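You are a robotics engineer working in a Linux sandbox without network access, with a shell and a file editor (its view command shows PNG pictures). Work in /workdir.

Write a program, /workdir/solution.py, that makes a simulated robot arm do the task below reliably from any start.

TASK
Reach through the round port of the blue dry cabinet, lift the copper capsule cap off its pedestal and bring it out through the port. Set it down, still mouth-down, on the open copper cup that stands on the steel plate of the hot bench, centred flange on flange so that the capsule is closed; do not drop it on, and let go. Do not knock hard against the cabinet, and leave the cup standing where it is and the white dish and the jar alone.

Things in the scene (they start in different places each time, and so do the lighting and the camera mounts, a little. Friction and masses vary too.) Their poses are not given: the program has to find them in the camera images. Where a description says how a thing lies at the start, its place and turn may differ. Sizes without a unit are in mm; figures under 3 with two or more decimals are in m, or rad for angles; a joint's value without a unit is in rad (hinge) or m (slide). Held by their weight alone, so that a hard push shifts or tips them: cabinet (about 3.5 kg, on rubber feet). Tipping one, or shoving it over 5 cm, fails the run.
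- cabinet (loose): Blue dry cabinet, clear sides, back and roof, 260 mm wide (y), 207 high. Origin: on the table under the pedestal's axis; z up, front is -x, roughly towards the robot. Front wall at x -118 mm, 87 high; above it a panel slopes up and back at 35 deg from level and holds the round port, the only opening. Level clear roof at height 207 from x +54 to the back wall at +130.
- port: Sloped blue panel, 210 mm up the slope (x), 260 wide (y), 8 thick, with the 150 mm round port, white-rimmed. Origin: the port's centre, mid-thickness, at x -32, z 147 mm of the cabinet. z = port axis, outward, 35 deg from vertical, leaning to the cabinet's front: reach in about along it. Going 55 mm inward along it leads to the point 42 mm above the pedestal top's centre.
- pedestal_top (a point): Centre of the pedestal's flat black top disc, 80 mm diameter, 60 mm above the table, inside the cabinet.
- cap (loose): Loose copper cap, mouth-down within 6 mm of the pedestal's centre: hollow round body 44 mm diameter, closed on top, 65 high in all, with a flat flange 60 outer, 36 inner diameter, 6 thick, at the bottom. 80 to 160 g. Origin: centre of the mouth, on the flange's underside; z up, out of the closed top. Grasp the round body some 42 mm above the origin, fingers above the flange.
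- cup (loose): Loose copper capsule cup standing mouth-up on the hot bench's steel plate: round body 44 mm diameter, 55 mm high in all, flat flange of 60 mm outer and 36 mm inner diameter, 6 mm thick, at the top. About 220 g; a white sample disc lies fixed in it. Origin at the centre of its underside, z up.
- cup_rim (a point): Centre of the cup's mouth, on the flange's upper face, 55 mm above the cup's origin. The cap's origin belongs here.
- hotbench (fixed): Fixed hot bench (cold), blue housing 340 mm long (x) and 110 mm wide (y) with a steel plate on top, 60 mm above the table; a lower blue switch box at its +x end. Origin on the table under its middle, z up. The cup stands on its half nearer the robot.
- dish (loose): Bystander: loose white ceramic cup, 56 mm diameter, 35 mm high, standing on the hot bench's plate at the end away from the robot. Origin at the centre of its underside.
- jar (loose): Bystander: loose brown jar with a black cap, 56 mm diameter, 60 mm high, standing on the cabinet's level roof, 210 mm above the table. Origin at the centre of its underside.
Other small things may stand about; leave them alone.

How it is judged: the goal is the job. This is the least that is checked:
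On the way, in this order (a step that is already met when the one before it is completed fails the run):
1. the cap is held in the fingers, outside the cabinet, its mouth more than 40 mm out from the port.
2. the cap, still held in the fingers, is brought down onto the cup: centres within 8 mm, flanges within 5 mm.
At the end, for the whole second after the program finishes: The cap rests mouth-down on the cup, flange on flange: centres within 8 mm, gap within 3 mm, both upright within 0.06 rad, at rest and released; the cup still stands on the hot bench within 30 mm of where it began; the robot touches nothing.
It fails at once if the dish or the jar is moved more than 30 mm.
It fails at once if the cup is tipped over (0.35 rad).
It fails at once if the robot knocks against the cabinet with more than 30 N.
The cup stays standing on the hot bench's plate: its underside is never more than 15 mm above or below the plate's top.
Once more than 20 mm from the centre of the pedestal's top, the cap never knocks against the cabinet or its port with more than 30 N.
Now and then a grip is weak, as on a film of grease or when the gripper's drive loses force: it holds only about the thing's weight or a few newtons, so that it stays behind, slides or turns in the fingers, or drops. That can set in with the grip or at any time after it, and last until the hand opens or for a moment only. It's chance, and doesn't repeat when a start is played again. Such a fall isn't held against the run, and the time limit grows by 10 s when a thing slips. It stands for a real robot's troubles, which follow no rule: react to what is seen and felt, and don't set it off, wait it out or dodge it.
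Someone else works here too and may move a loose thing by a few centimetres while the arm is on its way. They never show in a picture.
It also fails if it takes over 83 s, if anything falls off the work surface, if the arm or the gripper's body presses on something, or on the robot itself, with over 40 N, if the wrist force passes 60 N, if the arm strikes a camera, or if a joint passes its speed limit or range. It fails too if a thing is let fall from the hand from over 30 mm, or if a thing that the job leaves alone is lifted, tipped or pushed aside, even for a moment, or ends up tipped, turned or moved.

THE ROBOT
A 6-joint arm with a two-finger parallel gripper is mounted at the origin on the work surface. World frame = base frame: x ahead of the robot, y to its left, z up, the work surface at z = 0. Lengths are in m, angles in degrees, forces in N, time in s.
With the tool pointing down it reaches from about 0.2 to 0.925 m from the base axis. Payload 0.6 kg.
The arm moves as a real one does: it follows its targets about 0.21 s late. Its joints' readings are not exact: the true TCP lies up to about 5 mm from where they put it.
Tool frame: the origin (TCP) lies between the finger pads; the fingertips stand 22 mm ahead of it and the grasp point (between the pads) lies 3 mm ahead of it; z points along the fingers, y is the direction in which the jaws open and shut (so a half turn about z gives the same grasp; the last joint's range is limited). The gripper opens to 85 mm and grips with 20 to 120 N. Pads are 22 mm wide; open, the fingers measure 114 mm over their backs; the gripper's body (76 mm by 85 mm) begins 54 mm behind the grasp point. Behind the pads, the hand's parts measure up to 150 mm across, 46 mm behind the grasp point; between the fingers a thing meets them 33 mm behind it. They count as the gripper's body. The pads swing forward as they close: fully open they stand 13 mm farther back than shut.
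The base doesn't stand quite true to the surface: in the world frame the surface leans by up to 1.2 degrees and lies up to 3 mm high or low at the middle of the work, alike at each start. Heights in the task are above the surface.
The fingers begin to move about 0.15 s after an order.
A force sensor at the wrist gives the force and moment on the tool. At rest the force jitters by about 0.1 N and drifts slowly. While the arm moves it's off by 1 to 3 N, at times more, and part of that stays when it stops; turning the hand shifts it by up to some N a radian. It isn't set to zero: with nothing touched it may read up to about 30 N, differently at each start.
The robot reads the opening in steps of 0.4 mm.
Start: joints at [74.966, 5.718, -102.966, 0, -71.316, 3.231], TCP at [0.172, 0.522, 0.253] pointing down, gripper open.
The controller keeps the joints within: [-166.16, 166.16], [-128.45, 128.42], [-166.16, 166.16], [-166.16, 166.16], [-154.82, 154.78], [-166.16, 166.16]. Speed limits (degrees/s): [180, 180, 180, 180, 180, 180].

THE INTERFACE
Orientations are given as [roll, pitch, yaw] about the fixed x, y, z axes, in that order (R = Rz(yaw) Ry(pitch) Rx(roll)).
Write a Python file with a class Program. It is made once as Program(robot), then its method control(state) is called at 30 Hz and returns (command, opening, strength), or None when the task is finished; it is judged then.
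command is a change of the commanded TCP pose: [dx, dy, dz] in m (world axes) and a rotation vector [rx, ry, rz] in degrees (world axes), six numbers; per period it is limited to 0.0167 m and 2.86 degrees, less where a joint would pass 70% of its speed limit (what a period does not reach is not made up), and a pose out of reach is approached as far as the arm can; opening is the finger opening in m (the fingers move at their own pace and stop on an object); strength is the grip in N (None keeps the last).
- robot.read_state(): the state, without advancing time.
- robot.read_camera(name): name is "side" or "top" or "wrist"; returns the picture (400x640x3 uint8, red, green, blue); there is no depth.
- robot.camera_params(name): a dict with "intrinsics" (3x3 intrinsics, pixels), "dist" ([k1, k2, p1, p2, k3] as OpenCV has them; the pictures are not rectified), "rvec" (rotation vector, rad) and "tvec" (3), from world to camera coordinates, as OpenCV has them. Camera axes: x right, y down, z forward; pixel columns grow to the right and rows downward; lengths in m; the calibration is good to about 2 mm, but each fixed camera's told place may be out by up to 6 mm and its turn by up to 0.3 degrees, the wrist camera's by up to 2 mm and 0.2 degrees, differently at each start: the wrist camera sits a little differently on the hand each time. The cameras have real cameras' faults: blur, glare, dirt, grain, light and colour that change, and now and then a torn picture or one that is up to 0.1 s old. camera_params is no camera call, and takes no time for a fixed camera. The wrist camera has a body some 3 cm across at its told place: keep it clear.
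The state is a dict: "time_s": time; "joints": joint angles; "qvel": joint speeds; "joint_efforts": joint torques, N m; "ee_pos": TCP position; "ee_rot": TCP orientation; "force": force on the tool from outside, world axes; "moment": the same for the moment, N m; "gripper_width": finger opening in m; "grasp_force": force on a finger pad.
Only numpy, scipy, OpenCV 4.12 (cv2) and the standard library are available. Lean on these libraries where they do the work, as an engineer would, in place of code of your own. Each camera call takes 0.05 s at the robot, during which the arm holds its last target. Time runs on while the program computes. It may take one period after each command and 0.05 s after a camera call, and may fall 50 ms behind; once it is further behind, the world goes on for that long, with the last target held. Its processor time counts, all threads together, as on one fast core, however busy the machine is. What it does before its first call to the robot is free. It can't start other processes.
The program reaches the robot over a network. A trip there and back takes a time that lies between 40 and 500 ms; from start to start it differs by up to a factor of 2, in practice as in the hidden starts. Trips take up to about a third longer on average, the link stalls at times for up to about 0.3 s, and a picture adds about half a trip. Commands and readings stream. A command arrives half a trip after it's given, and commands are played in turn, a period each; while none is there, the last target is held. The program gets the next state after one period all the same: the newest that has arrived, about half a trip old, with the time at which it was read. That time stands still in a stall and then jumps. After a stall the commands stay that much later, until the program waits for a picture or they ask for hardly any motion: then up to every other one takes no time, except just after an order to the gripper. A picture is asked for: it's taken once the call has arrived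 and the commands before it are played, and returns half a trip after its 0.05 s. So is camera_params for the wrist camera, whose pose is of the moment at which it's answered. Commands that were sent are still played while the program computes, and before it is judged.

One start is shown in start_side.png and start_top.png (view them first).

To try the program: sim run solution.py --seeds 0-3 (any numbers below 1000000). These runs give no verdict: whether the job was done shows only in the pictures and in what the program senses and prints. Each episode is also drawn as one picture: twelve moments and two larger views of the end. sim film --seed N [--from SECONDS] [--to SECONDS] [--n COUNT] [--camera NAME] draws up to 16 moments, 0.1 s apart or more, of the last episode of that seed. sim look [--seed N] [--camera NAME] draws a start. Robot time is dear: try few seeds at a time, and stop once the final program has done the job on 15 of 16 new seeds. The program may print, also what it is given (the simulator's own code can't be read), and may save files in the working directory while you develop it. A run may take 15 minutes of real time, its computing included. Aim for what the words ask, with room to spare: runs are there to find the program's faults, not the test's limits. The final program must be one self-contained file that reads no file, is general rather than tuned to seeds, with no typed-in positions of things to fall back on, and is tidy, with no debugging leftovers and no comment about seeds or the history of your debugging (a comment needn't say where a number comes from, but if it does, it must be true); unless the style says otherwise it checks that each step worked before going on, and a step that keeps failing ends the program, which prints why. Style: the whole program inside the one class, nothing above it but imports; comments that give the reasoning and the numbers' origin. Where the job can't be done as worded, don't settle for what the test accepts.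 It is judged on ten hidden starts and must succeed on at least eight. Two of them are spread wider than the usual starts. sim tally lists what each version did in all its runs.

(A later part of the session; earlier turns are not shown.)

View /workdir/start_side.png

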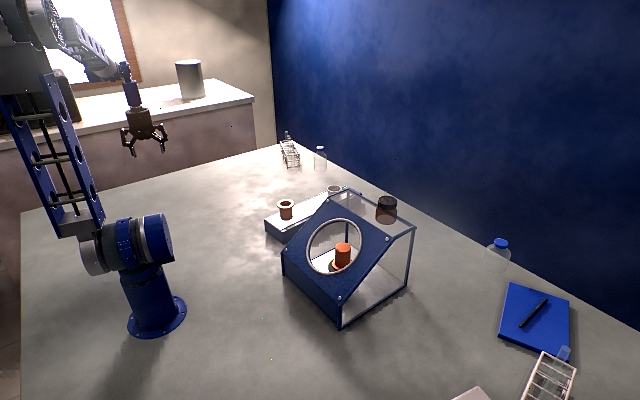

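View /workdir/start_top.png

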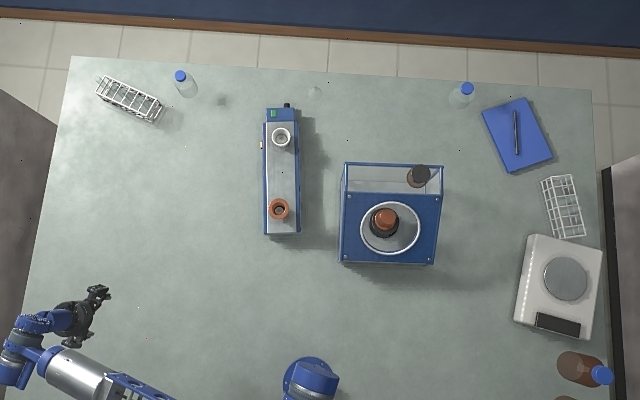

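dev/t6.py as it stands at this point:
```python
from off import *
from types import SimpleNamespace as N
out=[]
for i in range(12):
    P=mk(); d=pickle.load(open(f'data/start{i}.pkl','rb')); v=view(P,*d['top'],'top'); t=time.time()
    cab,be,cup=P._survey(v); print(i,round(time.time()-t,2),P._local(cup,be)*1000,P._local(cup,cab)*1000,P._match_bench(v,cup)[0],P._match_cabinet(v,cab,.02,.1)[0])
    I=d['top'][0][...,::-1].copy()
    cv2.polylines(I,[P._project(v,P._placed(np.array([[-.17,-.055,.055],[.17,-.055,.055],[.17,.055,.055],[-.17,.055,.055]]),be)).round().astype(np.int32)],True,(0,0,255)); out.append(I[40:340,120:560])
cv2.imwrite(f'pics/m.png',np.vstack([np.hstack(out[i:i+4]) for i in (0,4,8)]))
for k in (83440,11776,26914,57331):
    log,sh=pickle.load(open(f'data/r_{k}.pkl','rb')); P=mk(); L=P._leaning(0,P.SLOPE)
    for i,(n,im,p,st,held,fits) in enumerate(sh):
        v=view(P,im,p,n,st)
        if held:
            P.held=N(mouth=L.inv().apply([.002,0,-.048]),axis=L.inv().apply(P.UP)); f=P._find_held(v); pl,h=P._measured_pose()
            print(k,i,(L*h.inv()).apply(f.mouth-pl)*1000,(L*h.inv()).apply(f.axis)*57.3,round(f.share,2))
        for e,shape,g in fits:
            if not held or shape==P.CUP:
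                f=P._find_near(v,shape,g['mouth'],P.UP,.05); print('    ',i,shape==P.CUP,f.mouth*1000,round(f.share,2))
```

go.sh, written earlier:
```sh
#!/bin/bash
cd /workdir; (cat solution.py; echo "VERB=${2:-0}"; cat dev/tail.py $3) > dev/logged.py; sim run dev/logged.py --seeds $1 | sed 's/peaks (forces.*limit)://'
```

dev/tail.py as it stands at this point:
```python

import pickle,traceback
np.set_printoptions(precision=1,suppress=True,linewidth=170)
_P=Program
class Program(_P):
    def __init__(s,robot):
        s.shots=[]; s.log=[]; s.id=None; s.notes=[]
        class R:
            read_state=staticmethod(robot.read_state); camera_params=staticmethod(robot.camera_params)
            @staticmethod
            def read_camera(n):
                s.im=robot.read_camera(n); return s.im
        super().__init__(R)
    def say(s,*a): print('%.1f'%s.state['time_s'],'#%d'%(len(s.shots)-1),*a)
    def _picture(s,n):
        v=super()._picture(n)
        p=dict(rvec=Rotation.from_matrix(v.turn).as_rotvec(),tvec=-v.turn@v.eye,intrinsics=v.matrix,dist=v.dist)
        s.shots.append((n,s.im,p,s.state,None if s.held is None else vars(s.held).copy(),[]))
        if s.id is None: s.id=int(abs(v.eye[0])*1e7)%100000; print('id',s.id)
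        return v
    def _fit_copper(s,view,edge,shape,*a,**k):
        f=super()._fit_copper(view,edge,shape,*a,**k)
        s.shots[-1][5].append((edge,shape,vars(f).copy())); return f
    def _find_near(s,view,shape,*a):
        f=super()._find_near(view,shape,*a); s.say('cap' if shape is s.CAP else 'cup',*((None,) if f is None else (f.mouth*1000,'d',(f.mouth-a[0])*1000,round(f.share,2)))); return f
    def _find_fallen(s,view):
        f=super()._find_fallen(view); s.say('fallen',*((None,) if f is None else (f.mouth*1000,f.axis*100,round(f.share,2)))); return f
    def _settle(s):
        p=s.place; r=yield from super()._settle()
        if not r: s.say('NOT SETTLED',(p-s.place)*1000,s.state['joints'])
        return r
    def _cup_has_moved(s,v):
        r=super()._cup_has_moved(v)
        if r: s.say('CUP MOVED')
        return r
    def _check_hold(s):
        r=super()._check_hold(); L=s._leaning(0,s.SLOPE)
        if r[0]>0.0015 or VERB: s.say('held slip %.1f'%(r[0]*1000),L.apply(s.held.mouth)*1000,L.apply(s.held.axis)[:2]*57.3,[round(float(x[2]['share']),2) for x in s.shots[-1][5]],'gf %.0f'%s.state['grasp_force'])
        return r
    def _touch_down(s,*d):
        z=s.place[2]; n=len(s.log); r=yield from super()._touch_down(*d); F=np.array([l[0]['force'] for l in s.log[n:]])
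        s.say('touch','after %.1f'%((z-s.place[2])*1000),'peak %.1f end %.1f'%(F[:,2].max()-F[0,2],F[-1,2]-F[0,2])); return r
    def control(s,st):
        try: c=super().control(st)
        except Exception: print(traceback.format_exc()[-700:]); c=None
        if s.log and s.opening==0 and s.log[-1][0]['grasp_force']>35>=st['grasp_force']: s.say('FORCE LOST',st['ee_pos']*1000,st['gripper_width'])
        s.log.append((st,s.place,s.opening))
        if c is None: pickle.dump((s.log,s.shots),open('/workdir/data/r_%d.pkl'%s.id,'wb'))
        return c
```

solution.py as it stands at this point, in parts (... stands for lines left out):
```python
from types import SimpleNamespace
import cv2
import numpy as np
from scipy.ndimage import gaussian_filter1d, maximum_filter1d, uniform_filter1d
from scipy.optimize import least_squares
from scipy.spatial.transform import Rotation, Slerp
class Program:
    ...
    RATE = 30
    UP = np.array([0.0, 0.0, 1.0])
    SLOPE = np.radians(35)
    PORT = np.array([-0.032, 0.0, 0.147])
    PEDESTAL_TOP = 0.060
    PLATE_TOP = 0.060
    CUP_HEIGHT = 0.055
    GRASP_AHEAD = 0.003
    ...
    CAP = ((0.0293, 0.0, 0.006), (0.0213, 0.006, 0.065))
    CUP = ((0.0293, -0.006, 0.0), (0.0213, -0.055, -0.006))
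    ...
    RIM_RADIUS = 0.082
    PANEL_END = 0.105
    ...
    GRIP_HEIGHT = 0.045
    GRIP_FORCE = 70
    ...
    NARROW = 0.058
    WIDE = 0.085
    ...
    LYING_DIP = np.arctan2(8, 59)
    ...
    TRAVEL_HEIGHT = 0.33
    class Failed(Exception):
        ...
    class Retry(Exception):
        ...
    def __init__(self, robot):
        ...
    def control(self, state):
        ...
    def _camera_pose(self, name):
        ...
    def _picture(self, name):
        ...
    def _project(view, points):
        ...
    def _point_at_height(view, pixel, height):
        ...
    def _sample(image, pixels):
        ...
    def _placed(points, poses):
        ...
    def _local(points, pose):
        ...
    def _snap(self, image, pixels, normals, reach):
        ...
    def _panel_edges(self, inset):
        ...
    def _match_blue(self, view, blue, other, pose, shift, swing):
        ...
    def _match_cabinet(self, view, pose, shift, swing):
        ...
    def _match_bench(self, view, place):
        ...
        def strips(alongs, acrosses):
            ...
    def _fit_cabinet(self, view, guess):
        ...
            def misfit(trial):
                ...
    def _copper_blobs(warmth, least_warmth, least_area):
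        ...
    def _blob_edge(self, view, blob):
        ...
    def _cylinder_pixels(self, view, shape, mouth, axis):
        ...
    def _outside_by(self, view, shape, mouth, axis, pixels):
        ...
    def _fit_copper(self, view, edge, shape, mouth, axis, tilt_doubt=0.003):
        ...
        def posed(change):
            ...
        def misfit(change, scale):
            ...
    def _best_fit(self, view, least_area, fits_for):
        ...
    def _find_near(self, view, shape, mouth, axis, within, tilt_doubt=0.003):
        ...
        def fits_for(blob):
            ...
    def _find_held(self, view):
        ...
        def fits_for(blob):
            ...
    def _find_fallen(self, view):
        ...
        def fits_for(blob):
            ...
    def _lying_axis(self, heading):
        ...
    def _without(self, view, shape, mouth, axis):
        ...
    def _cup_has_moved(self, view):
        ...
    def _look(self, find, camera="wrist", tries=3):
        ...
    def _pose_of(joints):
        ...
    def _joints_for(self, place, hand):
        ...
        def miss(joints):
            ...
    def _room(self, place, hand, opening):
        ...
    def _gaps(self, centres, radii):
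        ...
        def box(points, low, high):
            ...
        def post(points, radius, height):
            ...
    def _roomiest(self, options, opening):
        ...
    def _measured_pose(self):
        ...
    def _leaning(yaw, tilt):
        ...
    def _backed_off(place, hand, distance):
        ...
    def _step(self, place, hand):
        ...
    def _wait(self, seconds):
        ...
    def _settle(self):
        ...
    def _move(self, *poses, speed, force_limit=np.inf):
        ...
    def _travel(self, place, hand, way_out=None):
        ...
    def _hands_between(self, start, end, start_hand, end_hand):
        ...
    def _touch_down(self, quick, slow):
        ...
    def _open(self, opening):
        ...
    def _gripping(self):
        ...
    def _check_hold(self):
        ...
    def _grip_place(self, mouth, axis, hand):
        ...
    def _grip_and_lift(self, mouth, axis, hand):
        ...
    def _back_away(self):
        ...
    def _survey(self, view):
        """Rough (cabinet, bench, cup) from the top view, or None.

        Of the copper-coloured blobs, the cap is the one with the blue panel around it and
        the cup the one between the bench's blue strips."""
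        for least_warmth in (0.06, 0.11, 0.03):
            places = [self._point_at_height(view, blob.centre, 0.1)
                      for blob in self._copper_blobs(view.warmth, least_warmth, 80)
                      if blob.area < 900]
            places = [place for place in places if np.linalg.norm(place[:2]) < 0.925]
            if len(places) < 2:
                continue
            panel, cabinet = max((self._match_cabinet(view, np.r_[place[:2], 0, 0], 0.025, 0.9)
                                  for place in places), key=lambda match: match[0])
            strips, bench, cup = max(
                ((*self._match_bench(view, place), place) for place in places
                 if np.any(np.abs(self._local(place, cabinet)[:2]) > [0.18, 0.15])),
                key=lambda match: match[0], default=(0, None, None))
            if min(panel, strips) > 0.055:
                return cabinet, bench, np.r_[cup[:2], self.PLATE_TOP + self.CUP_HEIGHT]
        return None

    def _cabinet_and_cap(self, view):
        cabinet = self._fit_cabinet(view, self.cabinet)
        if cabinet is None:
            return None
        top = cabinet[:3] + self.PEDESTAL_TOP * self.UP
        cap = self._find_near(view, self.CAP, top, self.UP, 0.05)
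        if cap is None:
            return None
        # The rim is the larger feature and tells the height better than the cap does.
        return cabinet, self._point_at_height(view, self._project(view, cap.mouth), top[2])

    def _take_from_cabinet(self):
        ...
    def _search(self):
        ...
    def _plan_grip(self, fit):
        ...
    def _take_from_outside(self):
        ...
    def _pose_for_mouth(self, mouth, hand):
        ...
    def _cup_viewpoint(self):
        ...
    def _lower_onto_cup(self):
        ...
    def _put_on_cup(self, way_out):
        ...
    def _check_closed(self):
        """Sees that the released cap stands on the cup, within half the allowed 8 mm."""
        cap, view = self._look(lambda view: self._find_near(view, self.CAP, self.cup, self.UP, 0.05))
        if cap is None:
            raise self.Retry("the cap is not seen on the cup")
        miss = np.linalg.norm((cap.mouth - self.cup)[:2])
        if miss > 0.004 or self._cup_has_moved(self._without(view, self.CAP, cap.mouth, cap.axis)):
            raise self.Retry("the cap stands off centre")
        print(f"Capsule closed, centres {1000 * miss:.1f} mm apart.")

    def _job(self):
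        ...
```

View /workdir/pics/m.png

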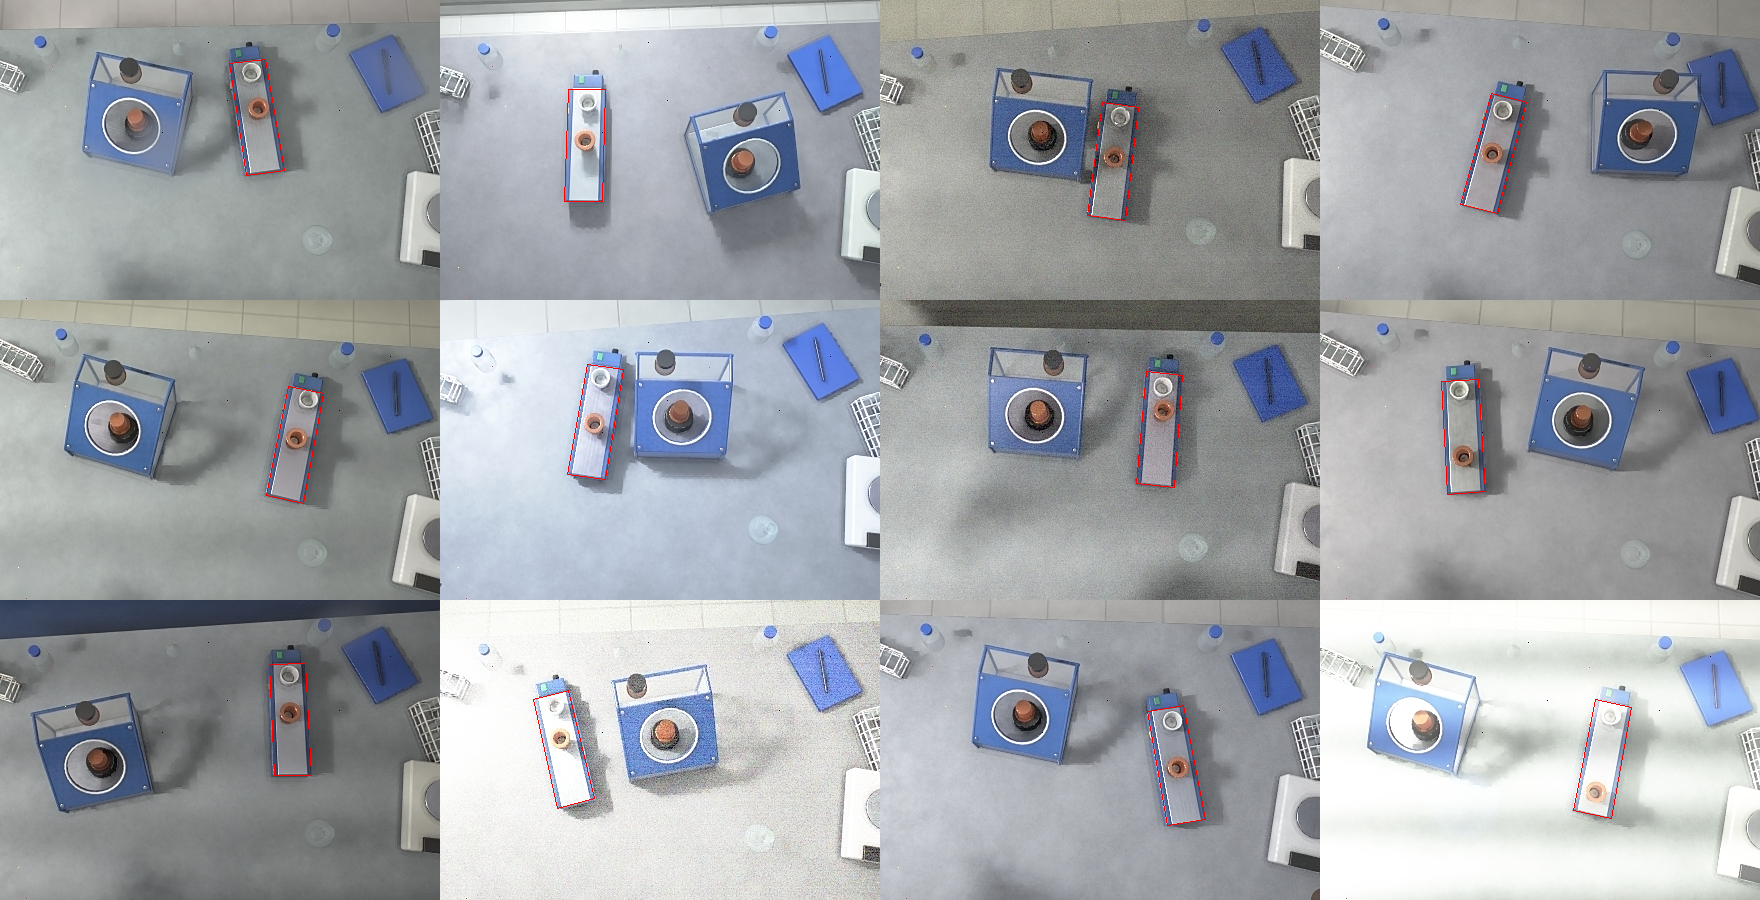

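```bash
cd /workdir; cat > dev/ed.py <<'E'
class Ed:
    def __init__(s,f='solution.py'): s.f=f; s.s=open(f).read()
    def rep(s,a,b):
        assert s.s.count(a)==1,(s.s.count(a),a); s.s=s.s.replace(a,b); open(s.f,'w').write(s.s)
    def span(s,a,b,new):
        i=s.s.index(a); j=s.s.index(b,i); s.s=s.s[:i]+new+s.s[j:]; open(s.f,'w').write(s.s)
E
cat > dev/edit3.py <<'E'
from ed import Ed
e=Ed()
e.span("        for least_warmth in (0.06, 0.11, 0.03):","    def _cabinet_and_cap",'''        spots = []
        # Overexposure pales the copper, a warm light tints the steel: hence several levels.
        for least_warmth in (0.03, 0.06, 0.11):
            for blob in self._copper_blobs(view.warmth, least_warmth, 80):
                place = self._point_at_height(view, blob.centre, 0.1)
                warmth = cv2.getRectSubPix(view.warmth, (19, 19), tuple(blob.centre)).mean()
                if blob.area < 900 and warmth > 0.04 and np.linalg.norm(place[:2]) < 0.925:
                    spots.append((place, warmth))
        panel, cabinet = max((self._match_cabinet(view, np.r_[place[:2], 0, 0], 0.025, 0.9)
                              for place, _ in spots), key=lambda match: match[0], default=(0, None))
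        if panel < 0.06:  # a third of the usual contrast, as for the strips below
            return None
        strips, bench, cup, _ = max(
            ((*self._match_bench(view, place), place, warmth) for place, warmth in spots
             if np.any(np.abs(self._local(place, cabinet)[:2]) > [0.18, 0.15])),
            key=lambda match: match[0] * np.sqrt(match[3]), default=(0, None, None, 0))
        if strips < 0.04:
            return None
        return cabinet, bench, np.r_[cup[:2], self.PLATE_TOP + self.CUP_HEIGHT]

''')
e.span("        cap, view = self._look(lambda view: self._find_near(view, self.CAP, self.cup","        if cap is None:\n            raise self.Retry(\"the cap is not seen on",'''        cap, view = self._look(
            lambda view: self._find_near(view, self.CAP + self.CUP, self.cup, self.UP, 0.05))
''')
t=Ed('dev/tail.py'); t.rep("'cap' if shape is s.CAP else 'cup'","'cup' if shape is s.CUP else 'cap'")
E
python3 dev/edit3.py; python3 dev/t6.py | head -12; dev/go.sh 4-9
```

```text
0 0.32 [  5.6   1.  115. ] [ 106.6 -327.1  115. ] 0.12356334 0.13309135
1 0.2 [  0.8  -4.6 115. ] [171.4 422.2 115. ] 0.11104681 0.18309507
2 0.2 [  0.5   2.3 115. ] [ -50.8 -218.7  115. ] 0.11441186 0.17435431
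3 0.26 [-10.1   1.  115. ] [-86.6 429.3 115. ] 0.14147122 0.20993954
4 0.24 [  2.4   9.2 115. ] [  95.6 -504.5  115. ] 0.110926725 0.20026207
5 0.19 [-21.6  -1.9 115. ] [-41.8 249.  115. ] 0.1049895 0.16138995
6 0.39 [ 42.    0.7 115. ] [  19.  -361.6  115. ] 0.110066295 0.12929748
7 0.17 [-71.4  -1.6 115. ] [-199.1  299.8  115. ] 0.13852231 0.18393672
8 0.18 [  4.3   7.7 115. ] [   5.2 -565.5  115. ] 0.11664602 0.18103331
9 0.16 [ 16.3  -3.4 115. ] [ 23. 305. 115.] 0.09769265 0.17525561
10 0.22 [-14.2   4.9 115. ] [ -79.4 -462.1  115. ] 0.12786311 0.1804555
11 0.22 [-113.     7.2  115. ] [ -65.8 -540.   115. ] 0.08333138 0.13290973
seed 4: ran (27.74 s, 0.48 s of it while the program computed)
   {'wrist_N': 7.08, 'joint_speed': 0.45}
  printed:
    id 22871
    4.9 #2 cap [607.4 244.3  61.4] d [-0.3  3.7  0.9] 0.98
    6.9 #3 cap [607.7 244.3  60.6] d [0.1 3.5 0.4] 1.0
    16.8 #6 cup [ 593.5 -273.7  108.9] d [ 8.9 -3.1 -6.1] 0.91
    23.2 #7 touch after 27.3 peak 8.3 end 6.9
    26.3 #9 cap [ 593.4 -273.6  110.4] d [-0.1  0.2  1.5] 0.97
    Capsule closed, centres 0.2 mm apart.
seed 5: ran (30.25 s, 0.46 s of it while the program computed)
   {'wrist_N': 6.86, 'joint_speed': 0.48}
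  printed:
    id 9873
    5.9 #2 cap [ 636.7 -138.5   58.3] d [ 3.5  1.  -0.2] 1.0
    8.1 #3 cap [ 636.6 -138.    58.5] d [3.1 1.1 0.5] 1.0
    17.8 #6 cup [616.7 112.6 112.6] d [ 3.7 -3.9 -2.4] 0.85
    25.2 #7 touch after 27.6 peak 8.1 end 7.8
    28.8 #9 cap [616.2 112.1 115.1] d [-0.5 -0.4  2.5] 0.9
    Capsule closed, centres 0.7 mm apart.
seed 6: ran (28.96 s, 0.59 s of it while the program computed)
   {'wrist_N': 6.99, 'joint_speed': 0.4}
  printed:
    id 81876
    5.2 #2 cap [654.8 103.1  60.7] d [-4.3 -2.9  0.1] 0.98
    7.3 #3 cap [654.9 103.4  60.6] d [-3.7 -2.9 -0.2] 1.0
    17.4 #6 cup [ 658.9 -256.6  108.8] d [ 0.6 -2.4 -6.2] 0.99
    24.0 #7 touch after 25.5 peak 8.4 end 7.4
    27.5 #9 cap [ 658.4 -256.3  112.3] d [-0.5  0.3  3.5] 0.99
    Capsule closed, centres 0.6 mm apart.
seed 7: ran (29.92 s, 0.42 s of it while the program computed)
   {'wrist_N': 6.49, 'joint_speed': 0.29}
  printed:
    id 77182
    5.7 #2 cap [ 652.7 -163.7   57. ] d [-0.9 -1.6 -0.9] 1.0
    7.9 #3 cap [ 652.4 -163.2   57.9] d [-1.  -1.5 -0.3] 0.98
    17.7 #6 cup [501.9 165.4 114.4] d [ 2.6 -0.3 -0.6] 0.9
    24.8 #7 touch after 26.8 peak 7.9 end 7.9
    28.5 #9 cap [501.8 164.2 116. ] d [-0.1 -1.2  1.5] 1.0
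    Capsule closed, centres 1.2 mm apart.
seed 8: ran (29.7 s, 0.38 s of it while the program computed)
   {'wrist_N': 7.36, 'joint_speed': 0.41}
  printed:
    id 30609
    4.9 #2 cap [530.7 272.2  64. ] d [-1.3 -1.5  1.1] 0.98
    6.9 #3 cap [531.  272.6  63.3] d [-0.5 -1.7  0.5] 1.0
    17.4 #6 cup [ 620.1 -284.6  109.6] d [ 0.5 -0.5 -5.4] 0.92
    24.7 #7 touch after 27.5 peak 8.4 end 7.6
    28.3 #9 cap [ 619.3 -284.4  112.1] d [-0.8  0.2  2.5] 0.98
    Capsule closed, centres 0.8 mm apart.
seed 9: ran (27.77 s, 0.44 s of it while the program computed)
   {'wrist_N': 6.08, 'joint_speed': 0.39}
  printed:
    id 16173
    5.3 #2 cap [595.6 -89.7  59.5] d [-0.9  0.1 -0. ] 1.0
    7.3 #3 cap [595.3 -89.2  59.5] d [-0.9  0.2  0. ] 1.0
    16.6 #6 cup [580.9 217.5 113.7] d [-2.8 -3.1 -1.3] 0.92
    23.1 #7 touch after 26.7 peak 7.6 end 7.4
    26.4 #9 cap [580.9 216.7 115.8] d [ 0.  -0.8  2.1] 0.99
    Capsule closed, centres 0.8 mm apart.
seed 4 drawn, picture: /workdir/pics/film_25_4.png
seed 5 drawn, picture: /workdir/pics/film_25_5.png
seed 6 drawn, picture: /workdir/pics/film_25_6.png
seed 7 drawn, picture: /workdir/pics/film_25_7.png
seed 8 drawn, picture: /workdir/pics/film_25_8.png
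seed 9 drawn, picture: /workdir/pics/film_25_9.png
6 run
```

View /workdir/pics/film_25_5.png

```bash
cd /workdir; cat > dev/drop.py <<'E'
_Q=Program
class Program(_Q):
    """Test only: lets go of the cap at a random share of the carry."""
    n=0; share=None
    def control(s,st):
        c=super().control(st)
        if c and s.n<8 and s.held and (s.n or s.place[2]>0.19):
            if s.share is None: s.share=np.random.default_rng(s.id).uniform(0.25,0.9)
            if s.n or abs(s.place[1]-s.cabinet[1])>s.share*abs(s.cup[1]-s.cabinet[1]):
                if not s.n: s.say('TEST DROP',s.place*1000)
                s.n+=1; return c[0],0.062,c[2]
        return c
E
dev/go.sh 12-15 0 dev/drop.py
```

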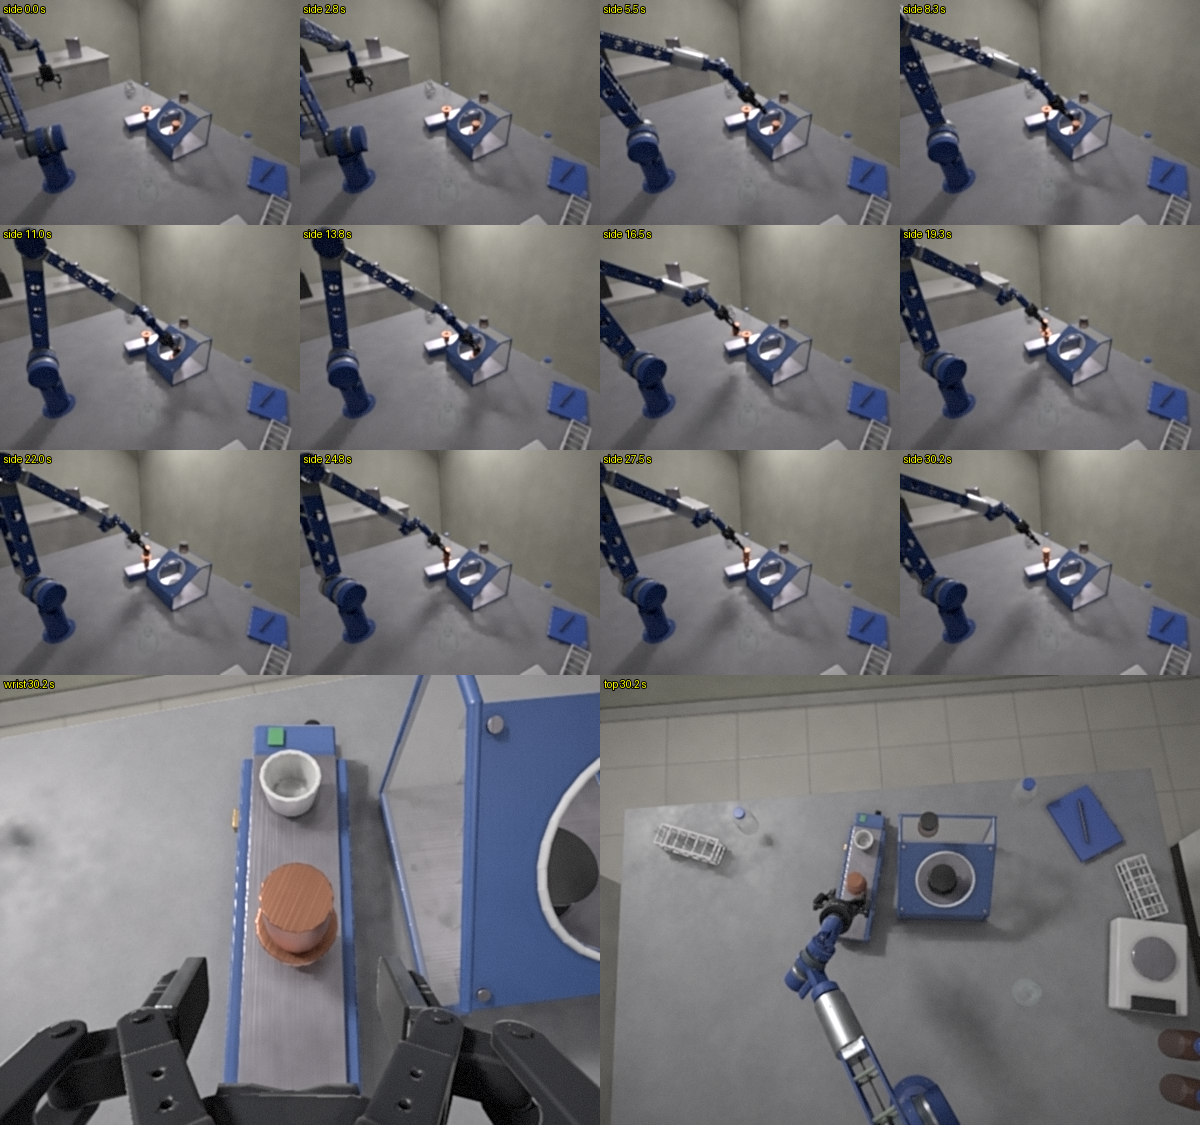

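```text
seed 12: ran (46.45 s, 2.33 s of it while the program computed)
   {'wrist_N': 6.52, 'joint_speed': 0.46}
  printed:
    id 6544
    5.6 #2 cap [ 647.  -264.7   58.9] d [ 1.3 -4.   0.4] 1.0
    7.5 #3 cap [ 647.1 -264.4   59. ] d [ 0.9 -4.   1. ] 1.0
    14.8 #5 TEST DROP [514.1  -3.  228.3]
    15.2 #5 FORCE LOST [516.8 -16.6 230.4] 0.047362
    Attempt failed: the cap is not in the fingers.
    19.9 #6 fallen [304.6 125.8  27.9] [ 85.2 -42.3 -30.7] 0.67
    24.8 #7 cap [306.  125.5  32. ] d [ 1.4 -0.3  1.1] 0.99
    28.8 #8 held slip 2.9 [ -8.6  -0.  -45.5] [16.8 -0. ] [0.7, 0.73, 0.77, 0.76] gf 70
    35.0 #10 held slip 1.9 [ -8.2   0.1 -47.4] [16.8 -0. ] [0.42, 0.45, 0.74, 0.73, 0.72, 0.73] gf 71
    35.0 #10 cup [571.5 289.8 115.4] d [ 2.1 -5.3  0.4] 0.89
    41.8 #11 touch after 29.0 peak 8.2 end 7.1
    45.0 #13 cap [571.2 289.6 116.7] d [-0.3 -0.2  1.3] 0.83
    Capsule closed, centres 0.4 mm apart.
seed 13: ran (29.9 s, 3.27 s of it while the program computed)
   {'wrist_N': 2.98, 'joint_speed': 0.46}
  printed:
    id 55666
    5.4 #2 cap [564.6 -79.4  61.6] d [ 2.4 -1.9  0.9] 1.0
    7.5 #3 cap [564.8 -78.8  61.1] d [ 2.6 -1.9  1. ] 1.0
    14.8 #5 TEST DROP [454.   29.2 237.2]
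    15.4 #5 FORCE LOST [458.   13.6 239. ] 0.045372
    Attempt failed: the cap is not in the fingers.
    20.4 #6 fallen None
    24.0 #7 fallen None
    27.2 #8 fallen None
    Giving up: the cap is not to be seen mouth-down or on its side
seed 14: ran (23.17 s, 0.96 s of it while the program computed)
   {'wrist_N': 2.6, 'joint_speed': 0.42}
  printed:
    id 22881
    5.9 #2 cap [ 679.1 -153.9   56.5] d [-0.1  2.5 -0.5] 1.0
    8.1 #3 cap [ 678.7 -153.6   57.4] d [-0.4  2.5  0.5] 1.0
    15.8 #5 TEST DROP [561.5  26.5 228.2]
    16.3 #5 FORCE LOST [564.4   4.3 231. ] 0.043382000000000004
    Attempt failed: the cap is not in the fingers.
    21.2 #6 fallen [578.6 163.9  26.9] [50.8 85.8 -7.2] 0.9
    Giving up: the hand has no room or no reach to get there
seed 15: ran (32.43 s, 7.02 s of it while the program computed)
   {'wrist_N': 2.37, 'joint_speed': 0.64}
  printed:
    id 86802
    4.9 #2 cap [608.4 174.5  60.2] d [ 4.1  1.7 -1.5] 1.0
    7.1 #3 cap [607.6 174.7  61.8] d [3.1 1.7 0.2] 0.99
    11.4 #4 held slip 1.6 [  2.2   1.5 -47.7] [ 0. -0.] [0.81, 0.91] gf 72
    14.6 #5 TEST DROP [448.   54.9 233.5]
    15.0 #5 FORCE LOST [456.   71.  237.1] 0.044576000000000005
    Attempt failed: the cap is not in the fingers.
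    19.7 #6 fallen None
    24.4 #7 fallen None
    29.1 #8 fallen None
    Giving up: the cap is not to be seen mouth-down or on its side
seed 12 drawn, picture: /workdir/pics/film_29_12.png
seed 13 drawn, picture: /workdir/pics/film_29_13.png
seed 14 drawn, picture: /workdir/pics/film_29_14.png
seed 15 drawn, picture: /workdir/pics/film_29_15.png
4 run
```

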